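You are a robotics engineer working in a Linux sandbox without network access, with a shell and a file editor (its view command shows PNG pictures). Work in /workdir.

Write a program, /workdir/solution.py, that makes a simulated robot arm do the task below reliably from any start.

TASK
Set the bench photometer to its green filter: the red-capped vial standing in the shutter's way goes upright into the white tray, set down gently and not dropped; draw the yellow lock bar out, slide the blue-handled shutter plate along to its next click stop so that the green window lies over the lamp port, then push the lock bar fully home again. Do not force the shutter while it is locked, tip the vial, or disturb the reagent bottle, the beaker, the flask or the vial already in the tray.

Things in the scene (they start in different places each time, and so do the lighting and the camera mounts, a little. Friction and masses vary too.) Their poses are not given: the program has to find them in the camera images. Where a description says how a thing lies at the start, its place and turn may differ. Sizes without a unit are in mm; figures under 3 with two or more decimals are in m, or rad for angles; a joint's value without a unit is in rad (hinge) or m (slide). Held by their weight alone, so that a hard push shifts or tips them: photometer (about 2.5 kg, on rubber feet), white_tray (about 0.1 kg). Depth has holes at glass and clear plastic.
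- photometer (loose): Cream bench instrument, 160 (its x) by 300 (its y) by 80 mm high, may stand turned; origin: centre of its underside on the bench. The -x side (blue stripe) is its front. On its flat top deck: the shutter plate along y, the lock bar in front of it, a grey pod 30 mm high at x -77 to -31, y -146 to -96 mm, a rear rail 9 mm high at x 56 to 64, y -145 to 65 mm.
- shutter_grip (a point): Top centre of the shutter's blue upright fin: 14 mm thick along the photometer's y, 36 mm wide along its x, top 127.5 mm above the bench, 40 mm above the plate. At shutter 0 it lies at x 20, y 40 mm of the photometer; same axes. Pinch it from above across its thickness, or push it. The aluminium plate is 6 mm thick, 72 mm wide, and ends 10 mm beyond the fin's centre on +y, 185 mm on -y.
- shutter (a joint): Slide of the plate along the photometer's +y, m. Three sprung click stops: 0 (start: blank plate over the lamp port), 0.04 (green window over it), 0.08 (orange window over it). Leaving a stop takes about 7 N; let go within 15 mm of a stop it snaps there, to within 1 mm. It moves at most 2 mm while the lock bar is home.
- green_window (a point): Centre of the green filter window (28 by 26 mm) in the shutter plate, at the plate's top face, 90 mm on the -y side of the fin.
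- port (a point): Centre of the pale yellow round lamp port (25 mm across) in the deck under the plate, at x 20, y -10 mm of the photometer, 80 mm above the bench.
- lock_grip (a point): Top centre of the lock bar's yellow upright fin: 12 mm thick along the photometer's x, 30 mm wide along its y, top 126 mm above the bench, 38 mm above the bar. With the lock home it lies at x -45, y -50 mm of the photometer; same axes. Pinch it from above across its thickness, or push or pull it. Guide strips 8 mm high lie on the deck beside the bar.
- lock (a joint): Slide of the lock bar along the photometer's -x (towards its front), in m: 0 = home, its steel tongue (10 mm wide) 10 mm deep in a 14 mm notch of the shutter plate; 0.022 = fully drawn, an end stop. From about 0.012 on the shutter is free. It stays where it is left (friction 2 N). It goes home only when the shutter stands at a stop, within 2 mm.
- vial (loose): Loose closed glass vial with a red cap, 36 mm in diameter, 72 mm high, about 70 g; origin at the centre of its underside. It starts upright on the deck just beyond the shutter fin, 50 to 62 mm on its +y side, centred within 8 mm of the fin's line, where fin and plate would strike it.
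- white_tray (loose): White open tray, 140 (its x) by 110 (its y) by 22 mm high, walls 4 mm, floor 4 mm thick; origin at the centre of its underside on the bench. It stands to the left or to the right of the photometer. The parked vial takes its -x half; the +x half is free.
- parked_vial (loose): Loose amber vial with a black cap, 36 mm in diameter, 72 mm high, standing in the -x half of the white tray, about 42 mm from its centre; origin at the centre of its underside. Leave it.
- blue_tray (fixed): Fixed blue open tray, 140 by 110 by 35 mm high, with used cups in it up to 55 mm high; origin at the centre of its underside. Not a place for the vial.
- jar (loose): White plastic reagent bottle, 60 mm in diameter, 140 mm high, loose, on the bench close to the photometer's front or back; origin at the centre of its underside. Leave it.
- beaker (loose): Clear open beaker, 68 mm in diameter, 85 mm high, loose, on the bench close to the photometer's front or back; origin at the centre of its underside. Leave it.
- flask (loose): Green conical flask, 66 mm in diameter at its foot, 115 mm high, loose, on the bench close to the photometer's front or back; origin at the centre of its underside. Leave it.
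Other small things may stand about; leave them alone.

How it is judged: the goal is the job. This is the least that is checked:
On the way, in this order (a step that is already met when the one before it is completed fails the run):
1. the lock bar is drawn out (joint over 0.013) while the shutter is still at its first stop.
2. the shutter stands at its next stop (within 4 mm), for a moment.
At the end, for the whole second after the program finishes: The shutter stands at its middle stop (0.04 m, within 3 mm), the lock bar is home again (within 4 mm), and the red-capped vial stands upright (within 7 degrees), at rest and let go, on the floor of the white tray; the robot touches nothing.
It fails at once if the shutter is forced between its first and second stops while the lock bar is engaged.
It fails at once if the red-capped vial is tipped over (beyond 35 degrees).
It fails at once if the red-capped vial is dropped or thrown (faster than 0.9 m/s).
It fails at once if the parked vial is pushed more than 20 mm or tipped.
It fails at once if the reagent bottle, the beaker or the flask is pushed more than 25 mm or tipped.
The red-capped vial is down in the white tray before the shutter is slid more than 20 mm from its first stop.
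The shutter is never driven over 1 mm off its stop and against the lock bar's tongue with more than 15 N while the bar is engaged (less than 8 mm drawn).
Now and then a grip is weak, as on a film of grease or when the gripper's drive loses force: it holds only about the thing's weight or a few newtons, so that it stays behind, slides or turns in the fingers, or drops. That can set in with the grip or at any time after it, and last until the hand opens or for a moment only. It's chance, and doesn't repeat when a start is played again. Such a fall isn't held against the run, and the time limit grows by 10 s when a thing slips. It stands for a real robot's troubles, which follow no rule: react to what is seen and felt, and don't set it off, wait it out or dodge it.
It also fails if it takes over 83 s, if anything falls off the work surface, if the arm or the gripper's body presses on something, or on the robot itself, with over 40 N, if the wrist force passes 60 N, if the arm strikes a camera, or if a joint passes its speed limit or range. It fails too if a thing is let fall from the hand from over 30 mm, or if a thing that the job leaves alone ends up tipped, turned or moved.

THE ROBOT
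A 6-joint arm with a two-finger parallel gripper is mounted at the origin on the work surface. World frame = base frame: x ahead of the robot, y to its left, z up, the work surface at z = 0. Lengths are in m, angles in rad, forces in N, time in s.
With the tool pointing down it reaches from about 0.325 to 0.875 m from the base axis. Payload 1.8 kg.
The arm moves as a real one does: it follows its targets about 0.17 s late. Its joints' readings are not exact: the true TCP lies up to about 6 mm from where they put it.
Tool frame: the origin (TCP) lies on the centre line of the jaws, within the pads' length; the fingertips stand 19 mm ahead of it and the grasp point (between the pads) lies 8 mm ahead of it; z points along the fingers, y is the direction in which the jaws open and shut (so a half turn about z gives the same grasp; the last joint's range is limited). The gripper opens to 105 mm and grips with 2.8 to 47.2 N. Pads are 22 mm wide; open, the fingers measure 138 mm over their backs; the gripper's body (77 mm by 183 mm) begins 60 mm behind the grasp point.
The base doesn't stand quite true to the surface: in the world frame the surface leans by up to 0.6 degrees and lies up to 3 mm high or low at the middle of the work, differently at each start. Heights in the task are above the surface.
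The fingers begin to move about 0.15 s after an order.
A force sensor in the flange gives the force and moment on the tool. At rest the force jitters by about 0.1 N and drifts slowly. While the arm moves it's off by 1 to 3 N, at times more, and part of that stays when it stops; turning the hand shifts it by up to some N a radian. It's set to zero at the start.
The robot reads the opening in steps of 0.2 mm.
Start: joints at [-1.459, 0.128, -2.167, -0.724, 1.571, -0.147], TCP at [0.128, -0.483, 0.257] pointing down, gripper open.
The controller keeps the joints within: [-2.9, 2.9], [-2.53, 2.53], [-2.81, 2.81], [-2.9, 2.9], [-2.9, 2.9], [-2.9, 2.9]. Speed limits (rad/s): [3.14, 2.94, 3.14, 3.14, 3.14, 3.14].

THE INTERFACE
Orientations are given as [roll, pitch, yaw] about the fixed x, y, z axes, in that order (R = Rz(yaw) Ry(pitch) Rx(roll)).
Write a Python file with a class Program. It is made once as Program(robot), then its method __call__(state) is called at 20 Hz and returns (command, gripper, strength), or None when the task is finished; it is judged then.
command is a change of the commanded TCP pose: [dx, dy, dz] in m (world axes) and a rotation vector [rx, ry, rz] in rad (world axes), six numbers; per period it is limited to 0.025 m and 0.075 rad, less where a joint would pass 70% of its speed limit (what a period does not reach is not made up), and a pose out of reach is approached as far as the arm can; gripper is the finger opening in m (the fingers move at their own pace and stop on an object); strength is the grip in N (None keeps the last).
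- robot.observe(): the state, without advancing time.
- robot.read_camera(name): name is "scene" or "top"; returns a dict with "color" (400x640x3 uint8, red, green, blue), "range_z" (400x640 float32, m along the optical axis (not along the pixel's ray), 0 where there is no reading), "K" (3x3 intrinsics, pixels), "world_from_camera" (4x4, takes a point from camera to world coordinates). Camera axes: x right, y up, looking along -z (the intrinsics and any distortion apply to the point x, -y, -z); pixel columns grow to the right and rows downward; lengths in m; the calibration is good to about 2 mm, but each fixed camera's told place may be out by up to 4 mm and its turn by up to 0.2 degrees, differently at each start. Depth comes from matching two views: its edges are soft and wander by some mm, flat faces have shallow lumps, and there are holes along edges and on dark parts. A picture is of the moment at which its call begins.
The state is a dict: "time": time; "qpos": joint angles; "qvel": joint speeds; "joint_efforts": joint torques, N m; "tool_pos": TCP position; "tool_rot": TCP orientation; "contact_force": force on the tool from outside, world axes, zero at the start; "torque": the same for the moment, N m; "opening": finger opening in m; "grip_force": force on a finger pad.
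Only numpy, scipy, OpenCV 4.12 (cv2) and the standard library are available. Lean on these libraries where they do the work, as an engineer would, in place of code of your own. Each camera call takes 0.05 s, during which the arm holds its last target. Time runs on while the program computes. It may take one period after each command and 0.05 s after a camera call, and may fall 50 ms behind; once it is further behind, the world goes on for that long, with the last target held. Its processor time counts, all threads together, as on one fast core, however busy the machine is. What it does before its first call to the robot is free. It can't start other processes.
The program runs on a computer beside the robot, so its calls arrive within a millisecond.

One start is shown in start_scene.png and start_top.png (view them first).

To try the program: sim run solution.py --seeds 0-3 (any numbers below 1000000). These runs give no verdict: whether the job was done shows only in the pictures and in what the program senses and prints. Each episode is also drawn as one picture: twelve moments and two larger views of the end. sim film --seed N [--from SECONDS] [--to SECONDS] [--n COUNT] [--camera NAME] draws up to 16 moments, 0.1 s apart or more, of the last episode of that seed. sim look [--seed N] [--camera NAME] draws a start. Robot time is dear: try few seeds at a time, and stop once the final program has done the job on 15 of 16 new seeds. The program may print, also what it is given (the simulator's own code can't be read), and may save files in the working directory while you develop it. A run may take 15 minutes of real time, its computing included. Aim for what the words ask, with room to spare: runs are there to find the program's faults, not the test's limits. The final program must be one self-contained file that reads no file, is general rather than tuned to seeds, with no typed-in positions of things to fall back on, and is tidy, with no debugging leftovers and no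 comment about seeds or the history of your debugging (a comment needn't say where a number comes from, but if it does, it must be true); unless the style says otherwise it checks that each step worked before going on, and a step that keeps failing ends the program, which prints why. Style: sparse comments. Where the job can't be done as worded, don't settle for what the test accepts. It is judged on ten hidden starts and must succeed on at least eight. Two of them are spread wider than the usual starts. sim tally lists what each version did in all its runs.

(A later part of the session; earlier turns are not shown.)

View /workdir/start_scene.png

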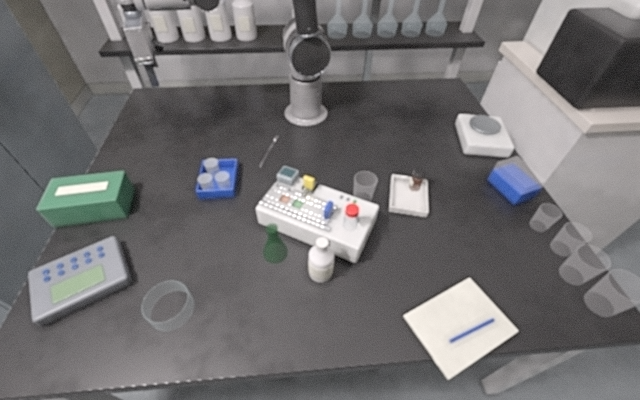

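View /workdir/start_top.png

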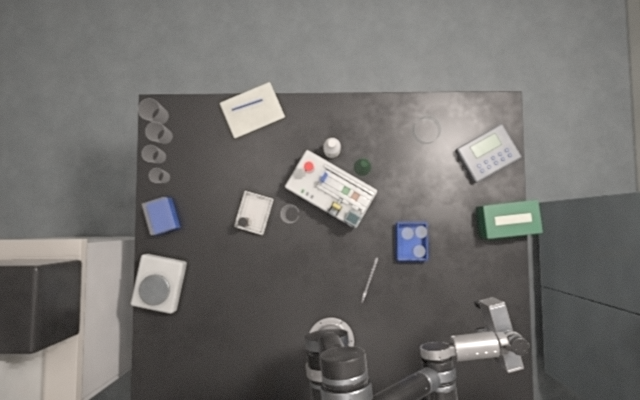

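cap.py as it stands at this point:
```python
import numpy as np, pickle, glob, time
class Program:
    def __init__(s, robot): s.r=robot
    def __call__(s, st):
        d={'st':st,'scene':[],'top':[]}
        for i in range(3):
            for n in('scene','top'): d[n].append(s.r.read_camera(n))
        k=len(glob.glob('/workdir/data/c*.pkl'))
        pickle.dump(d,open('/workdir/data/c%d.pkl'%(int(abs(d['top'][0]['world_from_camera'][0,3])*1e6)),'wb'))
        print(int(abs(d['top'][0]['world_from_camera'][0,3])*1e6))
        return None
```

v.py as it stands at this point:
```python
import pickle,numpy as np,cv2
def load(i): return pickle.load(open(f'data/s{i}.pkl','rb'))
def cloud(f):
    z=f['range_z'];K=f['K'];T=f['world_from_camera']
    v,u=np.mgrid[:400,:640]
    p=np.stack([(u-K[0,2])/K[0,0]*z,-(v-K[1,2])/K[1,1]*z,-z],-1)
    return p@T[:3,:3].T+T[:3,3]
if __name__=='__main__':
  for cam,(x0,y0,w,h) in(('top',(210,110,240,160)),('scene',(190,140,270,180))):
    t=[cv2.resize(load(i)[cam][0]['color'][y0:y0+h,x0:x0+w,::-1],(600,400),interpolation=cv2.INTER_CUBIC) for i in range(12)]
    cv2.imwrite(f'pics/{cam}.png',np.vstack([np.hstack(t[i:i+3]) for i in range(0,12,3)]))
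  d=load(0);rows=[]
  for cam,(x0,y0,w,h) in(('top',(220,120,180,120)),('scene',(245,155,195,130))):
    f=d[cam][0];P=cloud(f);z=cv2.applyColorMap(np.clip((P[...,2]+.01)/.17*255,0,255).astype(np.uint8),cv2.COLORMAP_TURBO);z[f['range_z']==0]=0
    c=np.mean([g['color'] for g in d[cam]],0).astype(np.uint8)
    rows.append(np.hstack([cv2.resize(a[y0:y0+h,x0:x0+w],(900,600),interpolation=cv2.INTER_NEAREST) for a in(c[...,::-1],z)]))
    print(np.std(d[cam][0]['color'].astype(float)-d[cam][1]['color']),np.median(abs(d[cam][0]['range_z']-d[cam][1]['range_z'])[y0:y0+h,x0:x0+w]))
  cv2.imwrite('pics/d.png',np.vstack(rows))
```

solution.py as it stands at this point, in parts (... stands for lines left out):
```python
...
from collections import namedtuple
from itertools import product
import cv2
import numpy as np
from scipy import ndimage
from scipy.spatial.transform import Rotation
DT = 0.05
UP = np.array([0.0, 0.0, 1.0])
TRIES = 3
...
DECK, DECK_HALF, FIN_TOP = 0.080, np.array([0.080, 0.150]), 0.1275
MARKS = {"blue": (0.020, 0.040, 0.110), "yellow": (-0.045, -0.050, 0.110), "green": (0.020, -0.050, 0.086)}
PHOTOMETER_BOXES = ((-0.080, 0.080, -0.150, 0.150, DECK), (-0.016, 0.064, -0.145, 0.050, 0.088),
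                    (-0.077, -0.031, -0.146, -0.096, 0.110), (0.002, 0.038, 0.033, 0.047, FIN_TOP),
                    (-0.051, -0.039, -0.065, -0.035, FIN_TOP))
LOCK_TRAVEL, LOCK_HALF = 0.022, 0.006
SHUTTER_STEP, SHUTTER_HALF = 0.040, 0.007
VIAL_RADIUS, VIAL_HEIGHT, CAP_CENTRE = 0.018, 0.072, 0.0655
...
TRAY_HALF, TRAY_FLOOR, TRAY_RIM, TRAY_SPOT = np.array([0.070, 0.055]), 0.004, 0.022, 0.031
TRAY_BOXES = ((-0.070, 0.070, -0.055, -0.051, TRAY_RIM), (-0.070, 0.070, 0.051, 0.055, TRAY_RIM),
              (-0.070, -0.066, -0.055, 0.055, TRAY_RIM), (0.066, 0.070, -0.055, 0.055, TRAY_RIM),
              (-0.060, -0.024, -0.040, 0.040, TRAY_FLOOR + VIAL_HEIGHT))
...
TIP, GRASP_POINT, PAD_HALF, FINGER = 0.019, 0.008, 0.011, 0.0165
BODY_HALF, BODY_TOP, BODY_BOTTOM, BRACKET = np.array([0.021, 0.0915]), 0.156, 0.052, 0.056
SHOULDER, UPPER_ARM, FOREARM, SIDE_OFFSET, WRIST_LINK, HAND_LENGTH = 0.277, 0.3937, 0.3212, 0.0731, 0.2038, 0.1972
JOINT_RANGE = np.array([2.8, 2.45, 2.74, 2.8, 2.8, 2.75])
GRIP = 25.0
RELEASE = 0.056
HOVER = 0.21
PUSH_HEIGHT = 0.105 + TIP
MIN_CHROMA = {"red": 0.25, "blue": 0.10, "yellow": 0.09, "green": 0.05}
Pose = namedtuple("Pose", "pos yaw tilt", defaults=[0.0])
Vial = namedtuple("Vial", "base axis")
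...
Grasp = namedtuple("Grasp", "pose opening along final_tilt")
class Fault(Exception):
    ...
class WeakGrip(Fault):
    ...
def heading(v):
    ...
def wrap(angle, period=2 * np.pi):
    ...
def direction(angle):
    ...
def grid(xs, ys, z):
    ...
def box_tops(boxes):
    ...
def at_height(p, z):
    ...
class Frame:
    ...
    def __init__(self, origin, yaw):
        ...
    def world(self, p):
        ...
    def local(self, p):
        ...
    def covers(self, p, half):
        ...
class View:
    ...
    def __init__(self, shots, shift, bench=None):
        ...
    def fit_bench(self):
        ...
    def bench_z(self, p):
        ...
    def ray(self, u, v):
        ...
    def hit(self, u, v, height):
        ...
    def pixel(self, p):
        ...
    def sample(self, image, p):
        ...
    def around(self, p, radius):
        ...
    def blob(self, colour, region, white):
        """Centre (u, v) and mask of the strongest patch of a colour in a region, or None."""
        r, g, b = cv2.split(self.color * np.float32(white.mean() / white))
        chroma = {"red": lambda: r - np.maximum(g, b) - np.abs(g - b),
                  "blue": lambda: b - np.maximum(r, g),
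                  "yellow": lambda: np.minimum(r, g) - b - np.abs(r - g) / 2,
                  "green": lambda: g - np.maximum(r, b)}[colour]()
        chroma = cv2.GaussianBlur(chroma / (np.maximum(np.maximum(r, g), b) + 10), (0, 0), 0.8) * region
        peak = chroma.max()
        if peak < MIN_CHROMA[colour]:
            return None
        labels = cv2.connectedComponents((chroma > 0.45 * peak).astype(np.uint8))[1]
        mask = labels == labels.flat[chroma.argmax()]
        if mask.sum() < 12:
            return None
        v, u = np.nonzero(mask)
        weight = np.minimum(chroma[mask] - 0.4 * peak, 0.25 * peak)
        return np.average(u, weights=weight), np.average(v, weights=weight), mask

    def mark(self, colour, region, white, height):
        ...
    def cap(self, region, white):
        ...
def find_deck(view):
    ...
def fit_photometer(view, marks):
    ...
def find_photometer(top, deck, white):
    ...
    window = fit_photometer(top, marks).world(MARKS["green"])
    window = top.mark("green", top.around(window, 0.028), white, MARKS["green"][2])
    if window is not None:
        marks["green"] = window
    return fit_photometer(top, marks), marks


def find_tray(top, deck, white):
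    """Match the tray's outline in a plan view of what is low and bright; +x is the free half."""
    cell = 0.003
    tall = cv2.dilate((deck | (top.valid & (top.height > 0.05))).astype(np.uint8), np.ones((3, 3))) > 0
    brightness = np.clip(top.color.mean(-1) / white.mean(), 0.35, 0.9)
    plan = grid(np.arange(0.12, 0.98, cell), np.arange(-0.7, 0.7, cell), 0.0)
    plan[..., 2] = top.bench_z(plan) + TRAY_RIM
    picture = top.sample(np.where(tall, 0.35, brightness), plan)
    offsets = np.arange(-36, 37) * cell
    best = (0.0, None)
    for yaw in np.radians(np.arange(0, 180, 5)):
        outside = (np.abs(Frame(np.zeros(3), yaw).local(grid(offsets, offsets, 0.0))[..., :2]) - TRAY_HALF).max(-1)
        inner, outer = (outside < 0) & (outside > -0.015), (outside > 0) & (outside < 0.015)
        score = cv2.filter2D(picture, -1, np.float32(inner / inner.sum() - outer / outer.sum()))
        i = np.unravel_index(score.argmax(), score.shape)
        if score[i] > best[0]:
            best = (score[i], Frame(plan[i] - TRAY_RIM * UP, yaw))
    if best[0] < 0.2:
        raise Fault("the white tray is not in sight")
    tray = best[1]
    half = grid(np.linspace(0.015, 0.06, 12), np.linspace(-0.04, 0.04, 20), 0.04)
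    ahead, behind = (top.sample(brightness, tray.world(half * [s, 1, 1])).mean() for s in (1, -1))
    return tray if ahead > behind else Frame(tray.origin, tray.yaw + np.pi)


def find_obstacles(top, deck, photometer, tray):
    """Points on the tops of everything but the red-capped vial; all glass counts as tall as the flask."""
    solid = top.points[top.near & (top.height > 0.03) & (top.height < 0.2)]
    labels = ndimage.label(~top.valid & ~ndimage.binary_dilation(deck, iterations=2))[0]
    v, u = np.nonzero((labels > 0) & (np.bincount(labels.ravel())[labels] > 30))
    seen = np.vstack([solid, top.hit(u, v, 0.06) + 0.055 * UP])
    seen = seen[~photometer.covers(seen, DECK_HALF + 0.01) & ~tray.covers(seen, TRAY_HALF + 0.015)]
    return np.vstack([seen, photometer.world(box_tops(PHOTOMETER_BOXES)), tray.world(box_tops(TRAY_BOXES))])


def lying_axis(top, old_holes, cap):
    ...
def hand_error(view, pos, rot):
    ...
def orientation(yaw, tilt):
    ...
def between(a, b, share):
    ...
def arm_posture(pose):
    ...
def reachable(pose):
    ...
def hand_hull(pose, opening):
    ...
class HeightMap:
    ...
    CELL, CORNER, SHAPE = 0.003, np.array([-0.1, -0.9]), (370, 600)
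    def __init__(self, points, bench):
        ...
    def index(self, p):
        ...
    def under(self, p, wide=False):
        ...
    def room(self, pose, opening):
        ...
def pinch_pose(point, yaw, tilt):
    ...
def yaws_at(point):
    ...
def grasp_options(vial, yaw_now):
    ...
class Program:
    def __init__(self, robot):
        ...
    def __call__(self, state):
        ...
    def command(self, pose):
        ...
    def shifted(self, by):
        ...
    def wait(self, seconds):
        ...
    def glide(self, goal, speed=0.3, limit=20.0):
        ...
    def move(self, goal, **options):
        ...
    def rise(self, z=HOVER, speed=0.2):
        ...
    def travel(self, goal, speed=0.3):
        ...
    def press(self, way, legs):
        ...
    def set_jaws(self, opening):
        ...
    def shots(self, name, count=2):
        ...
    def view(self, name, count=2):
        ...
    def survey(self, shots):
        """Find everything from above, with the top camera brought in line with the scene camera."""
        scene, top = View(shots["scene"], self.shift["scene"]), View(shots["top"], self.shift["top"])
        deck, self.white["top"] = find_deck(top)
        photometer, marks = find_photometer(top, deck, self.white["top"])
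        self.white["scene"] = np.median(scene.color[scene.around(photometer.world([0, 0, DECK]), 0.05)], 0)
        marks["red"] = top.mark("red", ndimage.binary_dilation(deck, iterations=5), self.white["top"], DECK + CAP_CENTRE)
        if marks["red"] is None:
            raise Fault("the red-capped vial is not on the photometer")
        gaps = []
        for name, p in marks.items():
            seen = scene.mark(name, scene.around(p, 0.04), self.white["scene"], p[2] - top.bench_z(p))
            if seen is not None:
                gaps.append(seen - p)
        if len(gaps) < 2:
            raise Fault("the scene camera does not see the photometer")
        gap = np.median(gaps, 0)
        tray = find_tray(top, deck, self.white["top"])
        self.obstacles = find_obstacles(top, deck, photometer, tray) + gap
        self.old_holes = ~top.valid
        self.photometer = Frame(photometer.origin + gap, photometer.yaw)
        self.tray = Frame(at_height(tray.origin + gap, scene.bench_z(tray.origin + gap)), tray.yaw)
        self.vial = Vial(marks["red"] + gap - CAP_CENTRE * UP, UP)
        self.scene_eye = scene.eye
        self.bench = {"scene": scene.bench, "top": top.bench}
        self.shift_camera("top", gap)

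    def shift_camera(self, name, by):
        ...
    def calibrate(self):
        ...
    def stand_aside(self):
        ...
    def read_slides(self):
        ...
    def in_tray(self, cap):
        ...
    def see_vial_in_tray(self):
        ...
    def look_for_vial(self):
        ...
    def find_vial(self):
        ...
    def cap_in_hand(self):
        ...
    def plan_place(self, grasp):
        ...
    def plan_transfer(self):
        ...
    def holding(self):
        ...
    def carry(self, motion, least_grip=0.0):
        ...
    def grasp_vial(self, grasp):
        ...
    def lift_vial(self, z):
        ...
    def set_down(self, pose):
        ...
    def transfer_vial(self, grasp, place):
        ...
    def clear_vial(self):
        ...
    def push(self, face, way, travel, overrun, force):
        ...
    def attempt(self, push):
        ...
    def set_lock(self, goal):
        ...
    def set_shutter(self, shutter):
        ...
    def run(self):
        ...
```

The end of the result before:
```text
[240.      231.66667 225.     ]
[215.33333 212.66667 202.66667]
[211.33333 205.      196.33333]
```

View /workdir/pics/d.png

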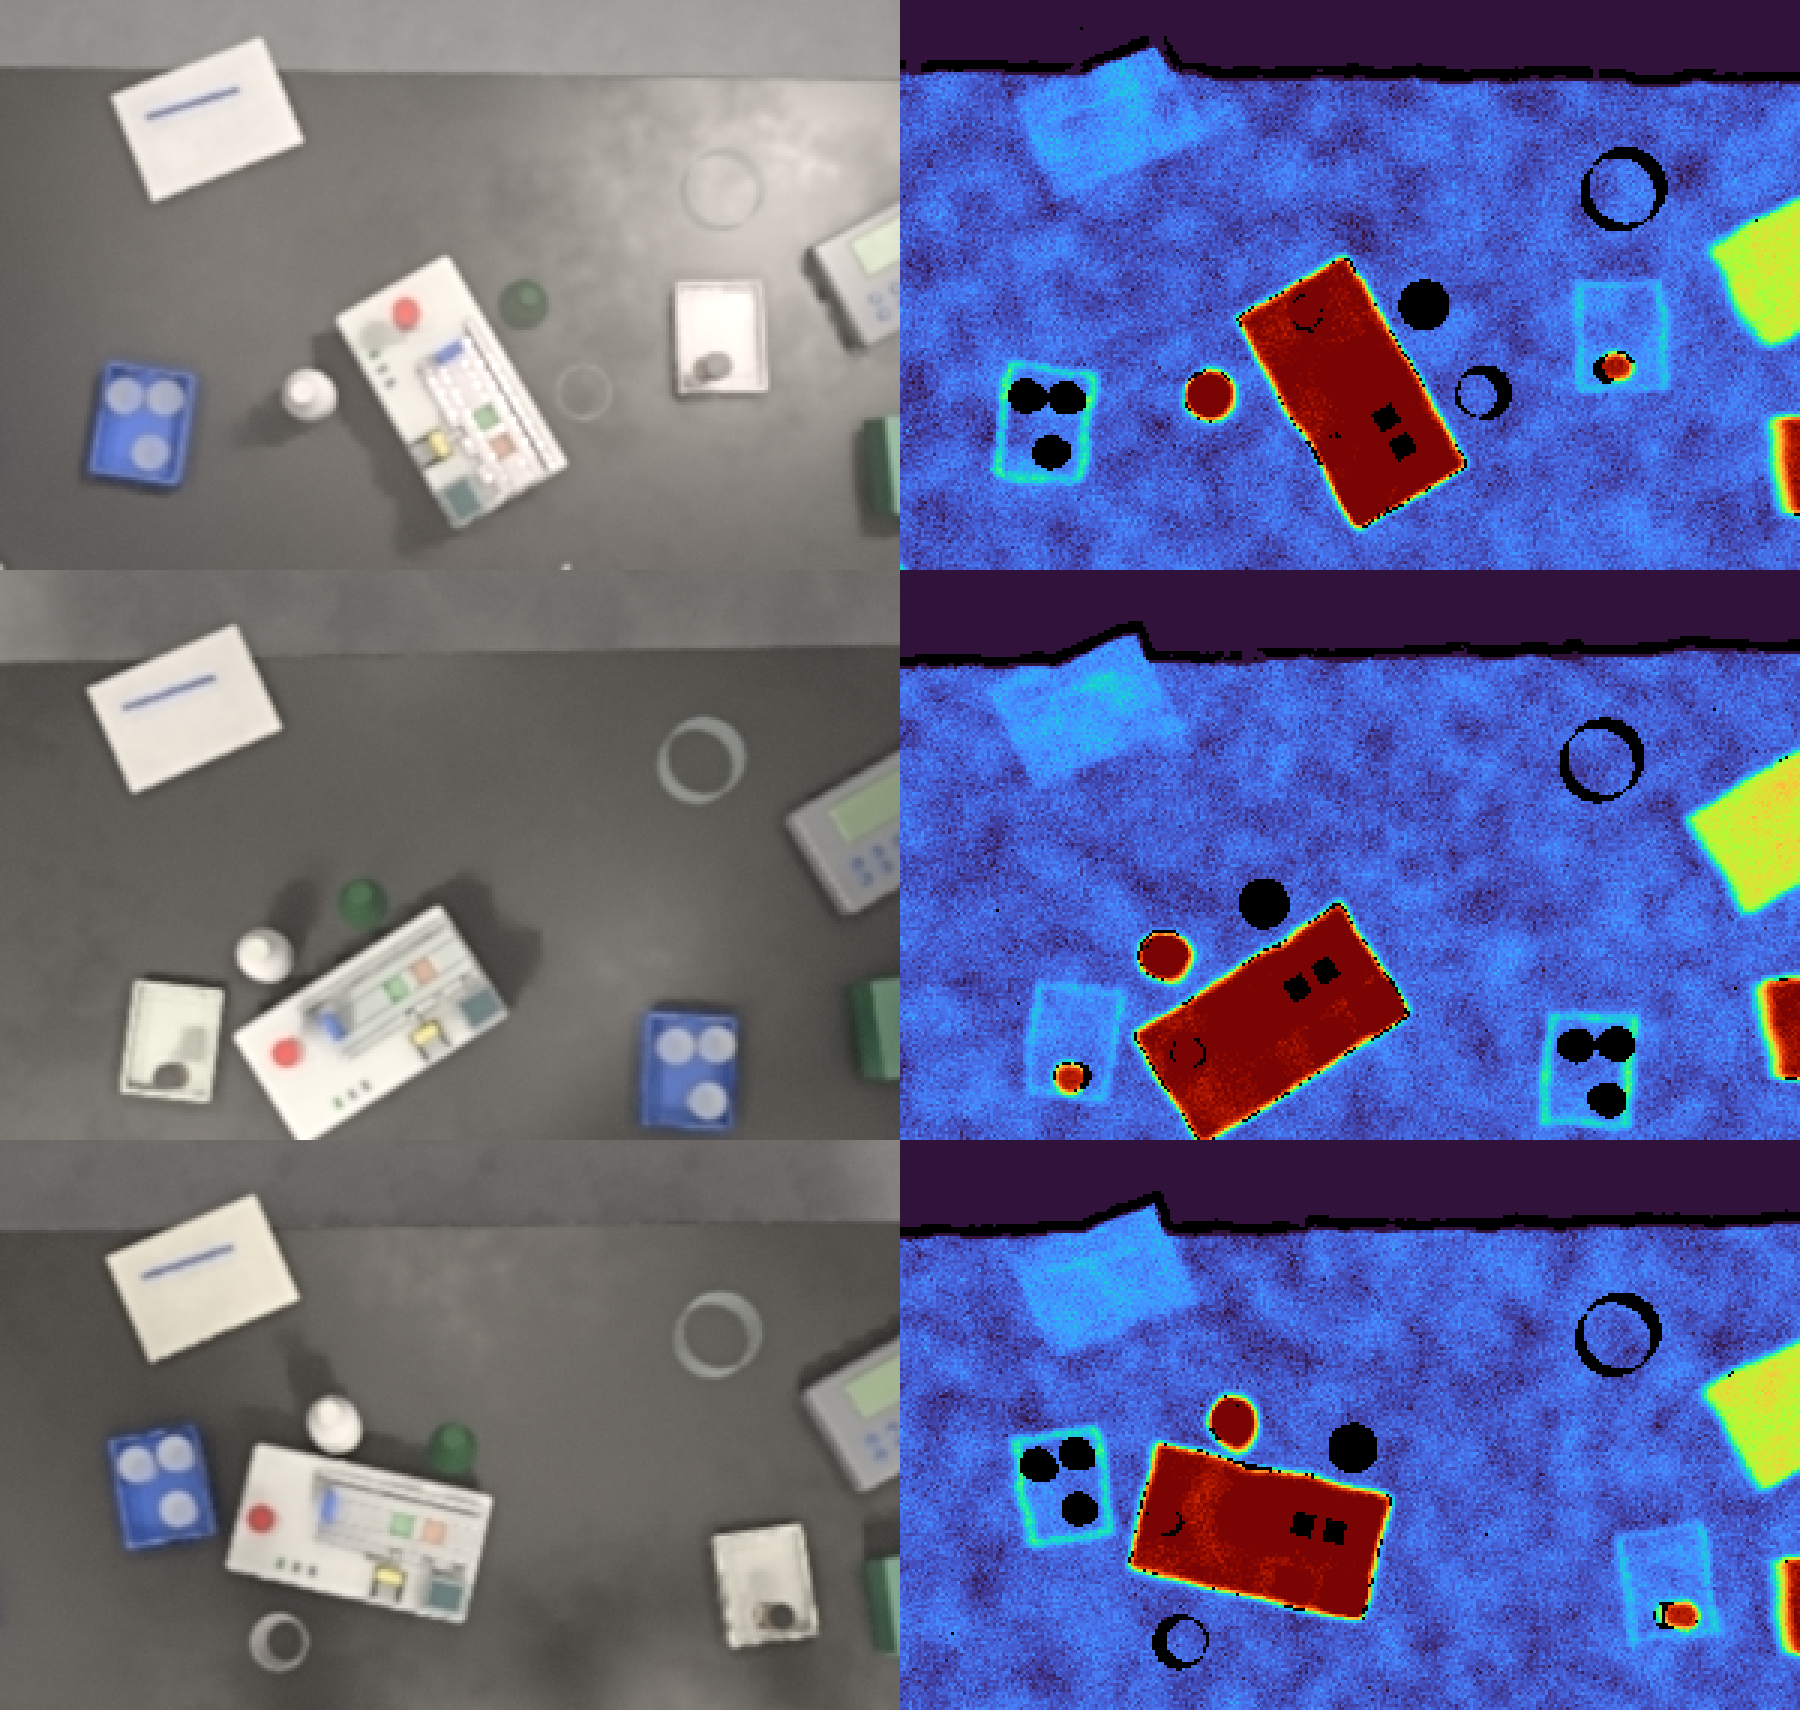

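```bash
cd /workdir; python3 - <<'E'
s=open('solution.py').read()
i=s.index('def find_tray');j=s.index('def find_obstacles')
s=s[:i]+'''def find_tray(top, white):
    """Match the tray's bright, raised outline around each thing that could be the parked vial."""
    tall = top.valid & (top.height > 0.05)
    labels, count = ndimage.label(ndimage.binary_opening(tall | ~top.valid, np.ones((2, 2))))
    areas = np.bincount(labels.ravel()) * (top.eye[2] / top.K[0, 0]) ** 2
    posts = [i for i in range(1, count + 1) if 0.0005 < areas[i] < 0.0028]
    brightness = top.color.min(-1) / white.min()
    rim = np.clip(top.height, 0, 0.015) / 0.015 * top.valid
    outline = np.where(ndimage.binary_dilation(tall), 0.35, np.clip(brightness, 0.35, 0.9) + 0.3 * rim)
    offsets = np.arange(-60, 61) * 0.003
    best = (0.15, None)
    for v, u in ndimage.center_of_mass(labels > 0, labels, posts):
        post = top.hit(u, v, 0.065)
        plan = grid(post[0] + offsets, post[1] + offsets, top.bench_z(post) + TRAY_RIM)
        near = np.linalg.norm(plan - post, axis=-1) < 0.07
        if np.linalg.norm(post) > 0.95 or np.percentile(top.sample(brightness, plan)[near], 85) < 0.6:
            continue
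        picture = top.sample(outline, plan)
        for yaw in np.radians(np.arange(0, 360, 5)):
            local = Frame(post, yaw).local(plan)[..., :2]
            outside = (np.abs(local[25:-25, 25:-25]) - TRAY_HALF).max(-1)
            inner, outer = (outside < 0) & (outside > -0.012), (outside > 0) & (outside < 0.012)
            score = cv2.filter2D(picture, -1, np.float32(inner / inner.sum() - outer / outer.sum()))
            score *= (np.abs(local - [0.042, 0]) < [0.022, 0.04]).all(-1)
            i = np.unravel_index(score.argmax(), score.shape)
            if score[i] > best[0]:
                tray = Frame(plan[i] - TRAY_RIM * UP, yaw)
                if top.sample(brightness, tray.world(grid([0.01, 0.03, 0.05], [-0.03, 0, 0.03], 0))).mean() > 0.6:
                    best = (score[i], tray)
    if best[1] is None:
        raise Fault("the white tray is not in sight")
    return best[1]


'''+s[j:]
s=s.replace('find_tray(top, deck, self.white["top"])','find_tray(top, self.white["top"])')
open('solution.py','w').write(s)
E
sim run cap.py --seeds 100-132 > caplog; i=15; for n in $(grep -E '^ +[0-9]+$' caplog); do mv data/c$n.pkl data/s$i.pkl; i=$((i+1)); done; echo $i
cat > t3.py <<'E'
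from v import *
import time,types
src=open('solution.py').read().replace("    return best[1]\n","    print('tray %.2f'%best[0],len(posts),end=' ');return best[1]\n").replace("        peak = chroma.max()\n","        peak = chroma.max();print(colour[0],'%.2f'%peak,end=' ')\n")
S=types.ModuleType('S');exec(src,S.__dict__)
np.set_printoptions(precision=0,suppress=True,linewidth=200)
t=[]
for i in range(48):
    d=load(i);p=S.Program(None);t0=time.process_time();print(i,end=' ')
    im=cv2.resize(d['top'][0]['color'][...,::-1],None,fx=2,fy=2,interpolation=cv2.INTER_CUBIC)
    try:
        p.survey(d);dt=time.process_time()-t0
        top=S.View(d['top'],p.shift['top'])
        def px(q): u,v=top.pixel(q);return (np.stack([u,v],-1)*2+.5).round().astype(np.int32)
        sq=np.array([[1,1,0],[1,-1,0],[-1,-1,0],[-1,1,0]])
        cv2.polylines(im,[px(p.photometer.world(sq*[.08,.15,0]+[0,0,.08])),px(p.tray.world(sq*[.07,.055,0]+[0,0,.022]))],True,(0,0,255))
        p.map=S.HeightMap(p.obstacles,p.bench['scene']);p.pose=S.Pose(None,.8);g,q=p.plan_transfer()
        cv2.circle(im,tuple(px(q.pos)),9,(0,160,0),2)
        print('|',round(dt,2),p.photometer.origin[:2]*1e3,round(np.degrees(p.photometer.yaw)),p.photometer.local(p.vial.base)[:2]*1e3,round(p.map.room(g.pose,g.opening)*1e3),round(p.map.room(q,.056)*1e3))
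    except S.Fault as f: print('FAULT',f)
    t.append(im[200:540,380:940])
for k in(0,1): cv2.imwrite(f'pics/d{k}.png',cv2.resize(np.vstack([np.hstack(t[i:i+4]) for i in range(24*k,24*k+24,4)]),None,fx=.88,fy=.88,interpolation=cv2.INTER_AREA))
E
python3 t3.py
```

View /workdir/pics/d0.png

View /workdir/pics/d1.png

```text
48
0 b 0.26 y 0.22 g 0.13 r 0.48 b 0.26 y 0.32 g 0.14 r 0.44 tray 0.38 14 | 1.69 [577.  54.] -5 [ 24. 105.] 18 18
1 b 0.28 y 0.21 g 0.13 r 0.49 b 0.32 y 0.36 g 0.14 r 0.41 tray 0.41 15 | 1.19 [461.  61.] 31 [ 23. 100.] 18 18
2 b 0.26 y 0.19 g 0.13 r 0.47 b 0.34 y 0.32 g 0.16 r 0.56 tray 0.49 23 | 1.94 [558.  -3.] -9 [-15.  91.] 18 18
3 b 0.24 y 0.16 g 0.14 r 0.49 b 0.34 y 0.29 g 0.14 r 0.57 tray 0.46 17 | 1.05 [492.  30.] 23 [-25. 113.] 18 18
4 b 0.24 y 0.19 g 0.17 r 0.50 b 0.21 y 0.20 g 0.13 r 0.45 tray 0.42 12 | 1.67 [591.  44.] -26 [-31. 112.] 18 18
5 b 0.27 y 0.17 g 0.14 r 0.53 b 0.31 y 0.31 g 0.15 r 0.53 tray 0.33 18 | 1.76 [635.  23.] -3 [-11.  95.] 18 18
6 b 0.22 y 0.19 g 0.15 r 0.47 b 0.19 y 0.27 g 0.16 r 0.35 tray 0.32 18 | 1.47 [688. -71.] 4 [  1. 111.] 18 18
7 b 0.26 y 0.21 g 0.13 r 0.50 b 0.31 y 0.34 g 0.14 r 0.49 tray 0.40 18 | 0.59 [522. 137.] -8 [ 10. 108.] 18 18
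8 b 0.25 y 0.21 g 0.13 r 0.53 b 0.30 y 0.27 g 0.14 r 0.55 tray 0.43 17 | 1.5 [553. 115.] 41 [ -2. 108.] 18 18
9 b 0.25 y 0.16 g 0.13 r 0.44 b 0.30 y 0.28 g 0.16 r 0.47 tray 0.40 13 | 1.47 [501.  88.] 14 [ 32. 112.] 18 18
10 b 0.24 y 0.21 g 0.12 r 0.47 b 0.25 y 0.35 g 0.15 r 0.41 tray 0.40 16 | 0.96 [509. -88.] -37 [-10. 103.] 18 18
11 b 0.29 y 0.24 g 0.14 r 0.50 b 0.33 y 0.39 g 0.15 r 0.52 tray 0.46 13 | 1.67 [535.  89.] -14 [-15. 112.] 18 18
12 b 0.25 y 0.18 g 0.13 r 0.49 b 0.32 y 0.32 g 0.15 r 0.58 tray 0.45 19 | 2.08 [547. -61.] -6 [ 26. 100.] 18 18
13 b 0.26 y 0.16 g 0.12 r 0.50 b 0.30 y 0.27 g 0.13 r 0.53 tray 0.49 23 | 1.87 [650. -93.] 32 [-19. 109.] 18 18
14 b 0.24 y 0.20 g 0.12 r 0.40 b 0.35 y 0.36 g 0.15 r 0.51 tray 0.29 14 | 1.23 [523. -22.] -59 [ -2. 104.] 18 18
15 b 0.21 y 0.22 g 0.13 r 0.44 b 0.30 y 0.38 g 0.14 r 0.52 tray 0.40 20 | 1.39 [493.  17.] -30 [ 45. 114.] 18 18
16 b 0.28 y 0.21 g 0.14 r 0.48 b 0.32 y 0.33 g 0.16 r 0.54 tray 0.47 14 | 0.96 [ 589. -114.] -4 [ -4. 107.] 18 18
17 b 0.23 y 0.20 g 0.12 r 0.41 b 0.32 y 0.37 g 0.15 r 0.51 tray 0.32 16 | 1.66 [624. -47.] -36 [-29. 105.] 18 18
18 b 0.25 y 0.20 g 0.14 r 0.49 b 0.30 y 0.35 g 0.17 r 0.39 tray 0.51 15 | 1.14 [600. -90.] 35 [  7. 108.] 18 18
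19 b 0.27 y 0.24 g 0.13 r 0.50 b 0.31 y 0.39 g 0.16 r 0.50 tray 0.33 18 | 1.38 [601. 116.] -36 [-10. 110.] 18 18
20 b 0.25 y 0.21 g 0.14 r 0.49 b 0.31 y 0.33 g 0.13 r 0.54 tray 0.40 12 | 0.9 [538.  94.] -8 [ 35. 116.] 18 18
21 b 0.24 y 0.17 g 0.14 r 0.45 b 0.31 y 0.33 g 0.16 r 0.55 tray 0.42 21 | 1.26 [543. -45.] 6 [-15. 113.] 18 18
22 b 0.25 y 0.19 g 0.18 r 0.47 b 0.27 y 0.29 g 0.12 r 0.46 tray 0.43 13 | 1.55 [496.  34.] 5 [ 47. 120.] 18 18
23 b 0.25 y 0.21 g 0.13 r 0.51 b 0.34 y 0.35 g 0.13 r 0.57 tray 0.47 14 | 0.61 [493. -42.] -11 [ 41. 116.] 18 18
24 b 0.28 y 0.23 g 0.13 r 0.52 b 0.30 y 0.40 g 0.13 r 0.55 tray 0.33 15 | 1.13 [470. 158.] -8 [ 29. 106.] 18 18
25 b 0.26 y 0.19 g 0.14 r 0.52 b 0.34 y 0.33 g 0.16 r 0.55 tray 0.48 19 | 1.7 [608.  92.] -1 [ 28. 106.] 18 18
26 b 0.26 y 0.21 g 0.14 r 0.48 b 0.27 y 0.29 g 0.15 r 0.53 tray 0.34 14 | 1.49 [454. -68.] 4 [ 3. 99.] 18 18
27 b 0.26 y 0.22 g 0.13 r 0.49 b 0.31 y 0.34 g 0.15 r 0.53 tray 0.47 9 | 0.79 [642.   1.] -16 [ 20. 100.] 18 18
28 b 0.23 y 0.20 g 0.17 r 0.50 b 0.28 y 0.28 g 0.15 r 0.47 tray 0.33 12 | 1.48 [522.  30.] 17 [ 3. 95.] 18 18
29 b 0.28 y 0.24 g 0.15 r 0.48 b 0.38 y 0.34 g 0.13 r 0.58 tray 0.50 15 | 0.91 [470.  31.] 43 [ 15. 102.] 18 18
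30 b 0.26 y 0.21 g 0.13 r 0.48 b 0.30 y 0.36 g 0.15 r 0.50 tray 0.45 18 | 1.02 [531. -25.] 14 [ -7. 104.] 18 18
31 b 0.27 y 0.17 g 0.12 r 0.43 b 0.33 y 0.30 g 0.15 r 0.49 tray 0.29 15 | 1.25 [591.  36.] 19 [ 8. 96.] 18 18
32 b 0.26 y 0.23 g 0.13 r 0.45 b 0.28 y 0.36 g 0.15 r 0.45 tray 0.40 19 | 1.86 [ 650. -146.] 3 [-22.  97.] 18 18
33 b 0.28 y 0.19 g 0.14 r 0.52 b 0.31 y 0.27 g 0.18 r 0.46 tray 0.42 15 | 1.33 [615.  46.] -41 [-9. 97.] 18 18
34 b 0.29 y 0.22 g 0.15 r 0.54 b 0.30 y 0.35 g 0.16 r 0.55 tray 0.46 15 | 1.44 [622.  48.] -30 [ -7. 106.] 18 18
35 b 0.27 y 0.18 g 0.13 r 0.48 b 0.30 y 0.27 g 0.13 r 0.52 tray 0.34 15 | 1.13 [ 533. -107.] -8 [ -5. 103.] 18 18
36 b 0.23 y 0.23 g 0.13 r 0.46 b 0.32 y 0.40 g 0.15 r 0.57 tray 0.43 11 | 0.63 [586.  55.] 11 [23. 96.] 18 18
37 b 0.23 y 0.16 g 0.12 r 0.47 b 0.35 y 0.31 g 0.14 r 0.55 tray 0.40 18 | 1.39 [547.  -7.] -23 [20. 98.] 18 18
38 b 0.24 y 0.22 g 0.14 r 0.55 b 0.35 y 0.36 g 0.16 r 0.60 tray 0.42 18 | 1.16 [ 587. -154.] -28 [ -6. 108.] 18 18
39 b 0.25 y 0.25 g 0.13 r 0.50 b 0.31 y 0.41 g 0.18 r 0.52 tray 0.43 15 | 0.8 [672.  74.] 35 [ 8. 98.] 18 18
40 b 0.28 y 0.18 g 0.13 r 0.47 b 0.33 y 0.33 g 0.14 r 0.52 tray 0.45 15 | 1.38 [639. -65.] -5 [-46. 108.] 18 18
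41 b 0.24 y 0.15 g 0.13 r 0.49 b 0.34 y 0.25 g 0.14 r 0.57 tray 0.46 19 | 1.78 [574.   3.] 31 [-11.  99.] 18 18
42 b 0.25 y 0.14 g 0.13 r 0.50 b 0.34 y 0.24 g 0.13 r 0.57 tray 0.46 21 | 1.74 [590. -42.] 49 [-19. 114.] 18 18
43 b 0.26 y 0.16 g 0.12 r 0.51 b 0.27 y 0.29 g 0.14 r 0.54 tray 0.47 10 | 0.81 [553.  12.] -20 [ 45. 114.] 18 18
44 b 0.28 y 0.18 g 0.14 r 0.51 b 0.34 y 0.23 g 0.18 r 0.55 tray 0.41 21 | 2.43 [642.  77.] 58 [-22. 117.] 18 18
45 b 0.26 y 0.23 g 0.13 r 0.51 b 0.28 y 0.37 g 0.15 r 0.51 tray 0.43 20 | 2.11 [647. -38.] -6 [  9. 102.] 18 18
46 b 0.27 y 0.23 g 0.16 r 0.50 b 0.30 y 0.38 g 0.17 r 0.51 tray 0.43 20 | 2.62 [492.  46.] -26 [-11. 106.] 18 18
47 b 0.22 y 0.23 g 0.13 r 0.46 b 0.33 y 0.38 g 0.15 r 0.54 tray 0.43 21 | 1.57 [528.  16.] 26 [ -2. 112.] 18 18
```

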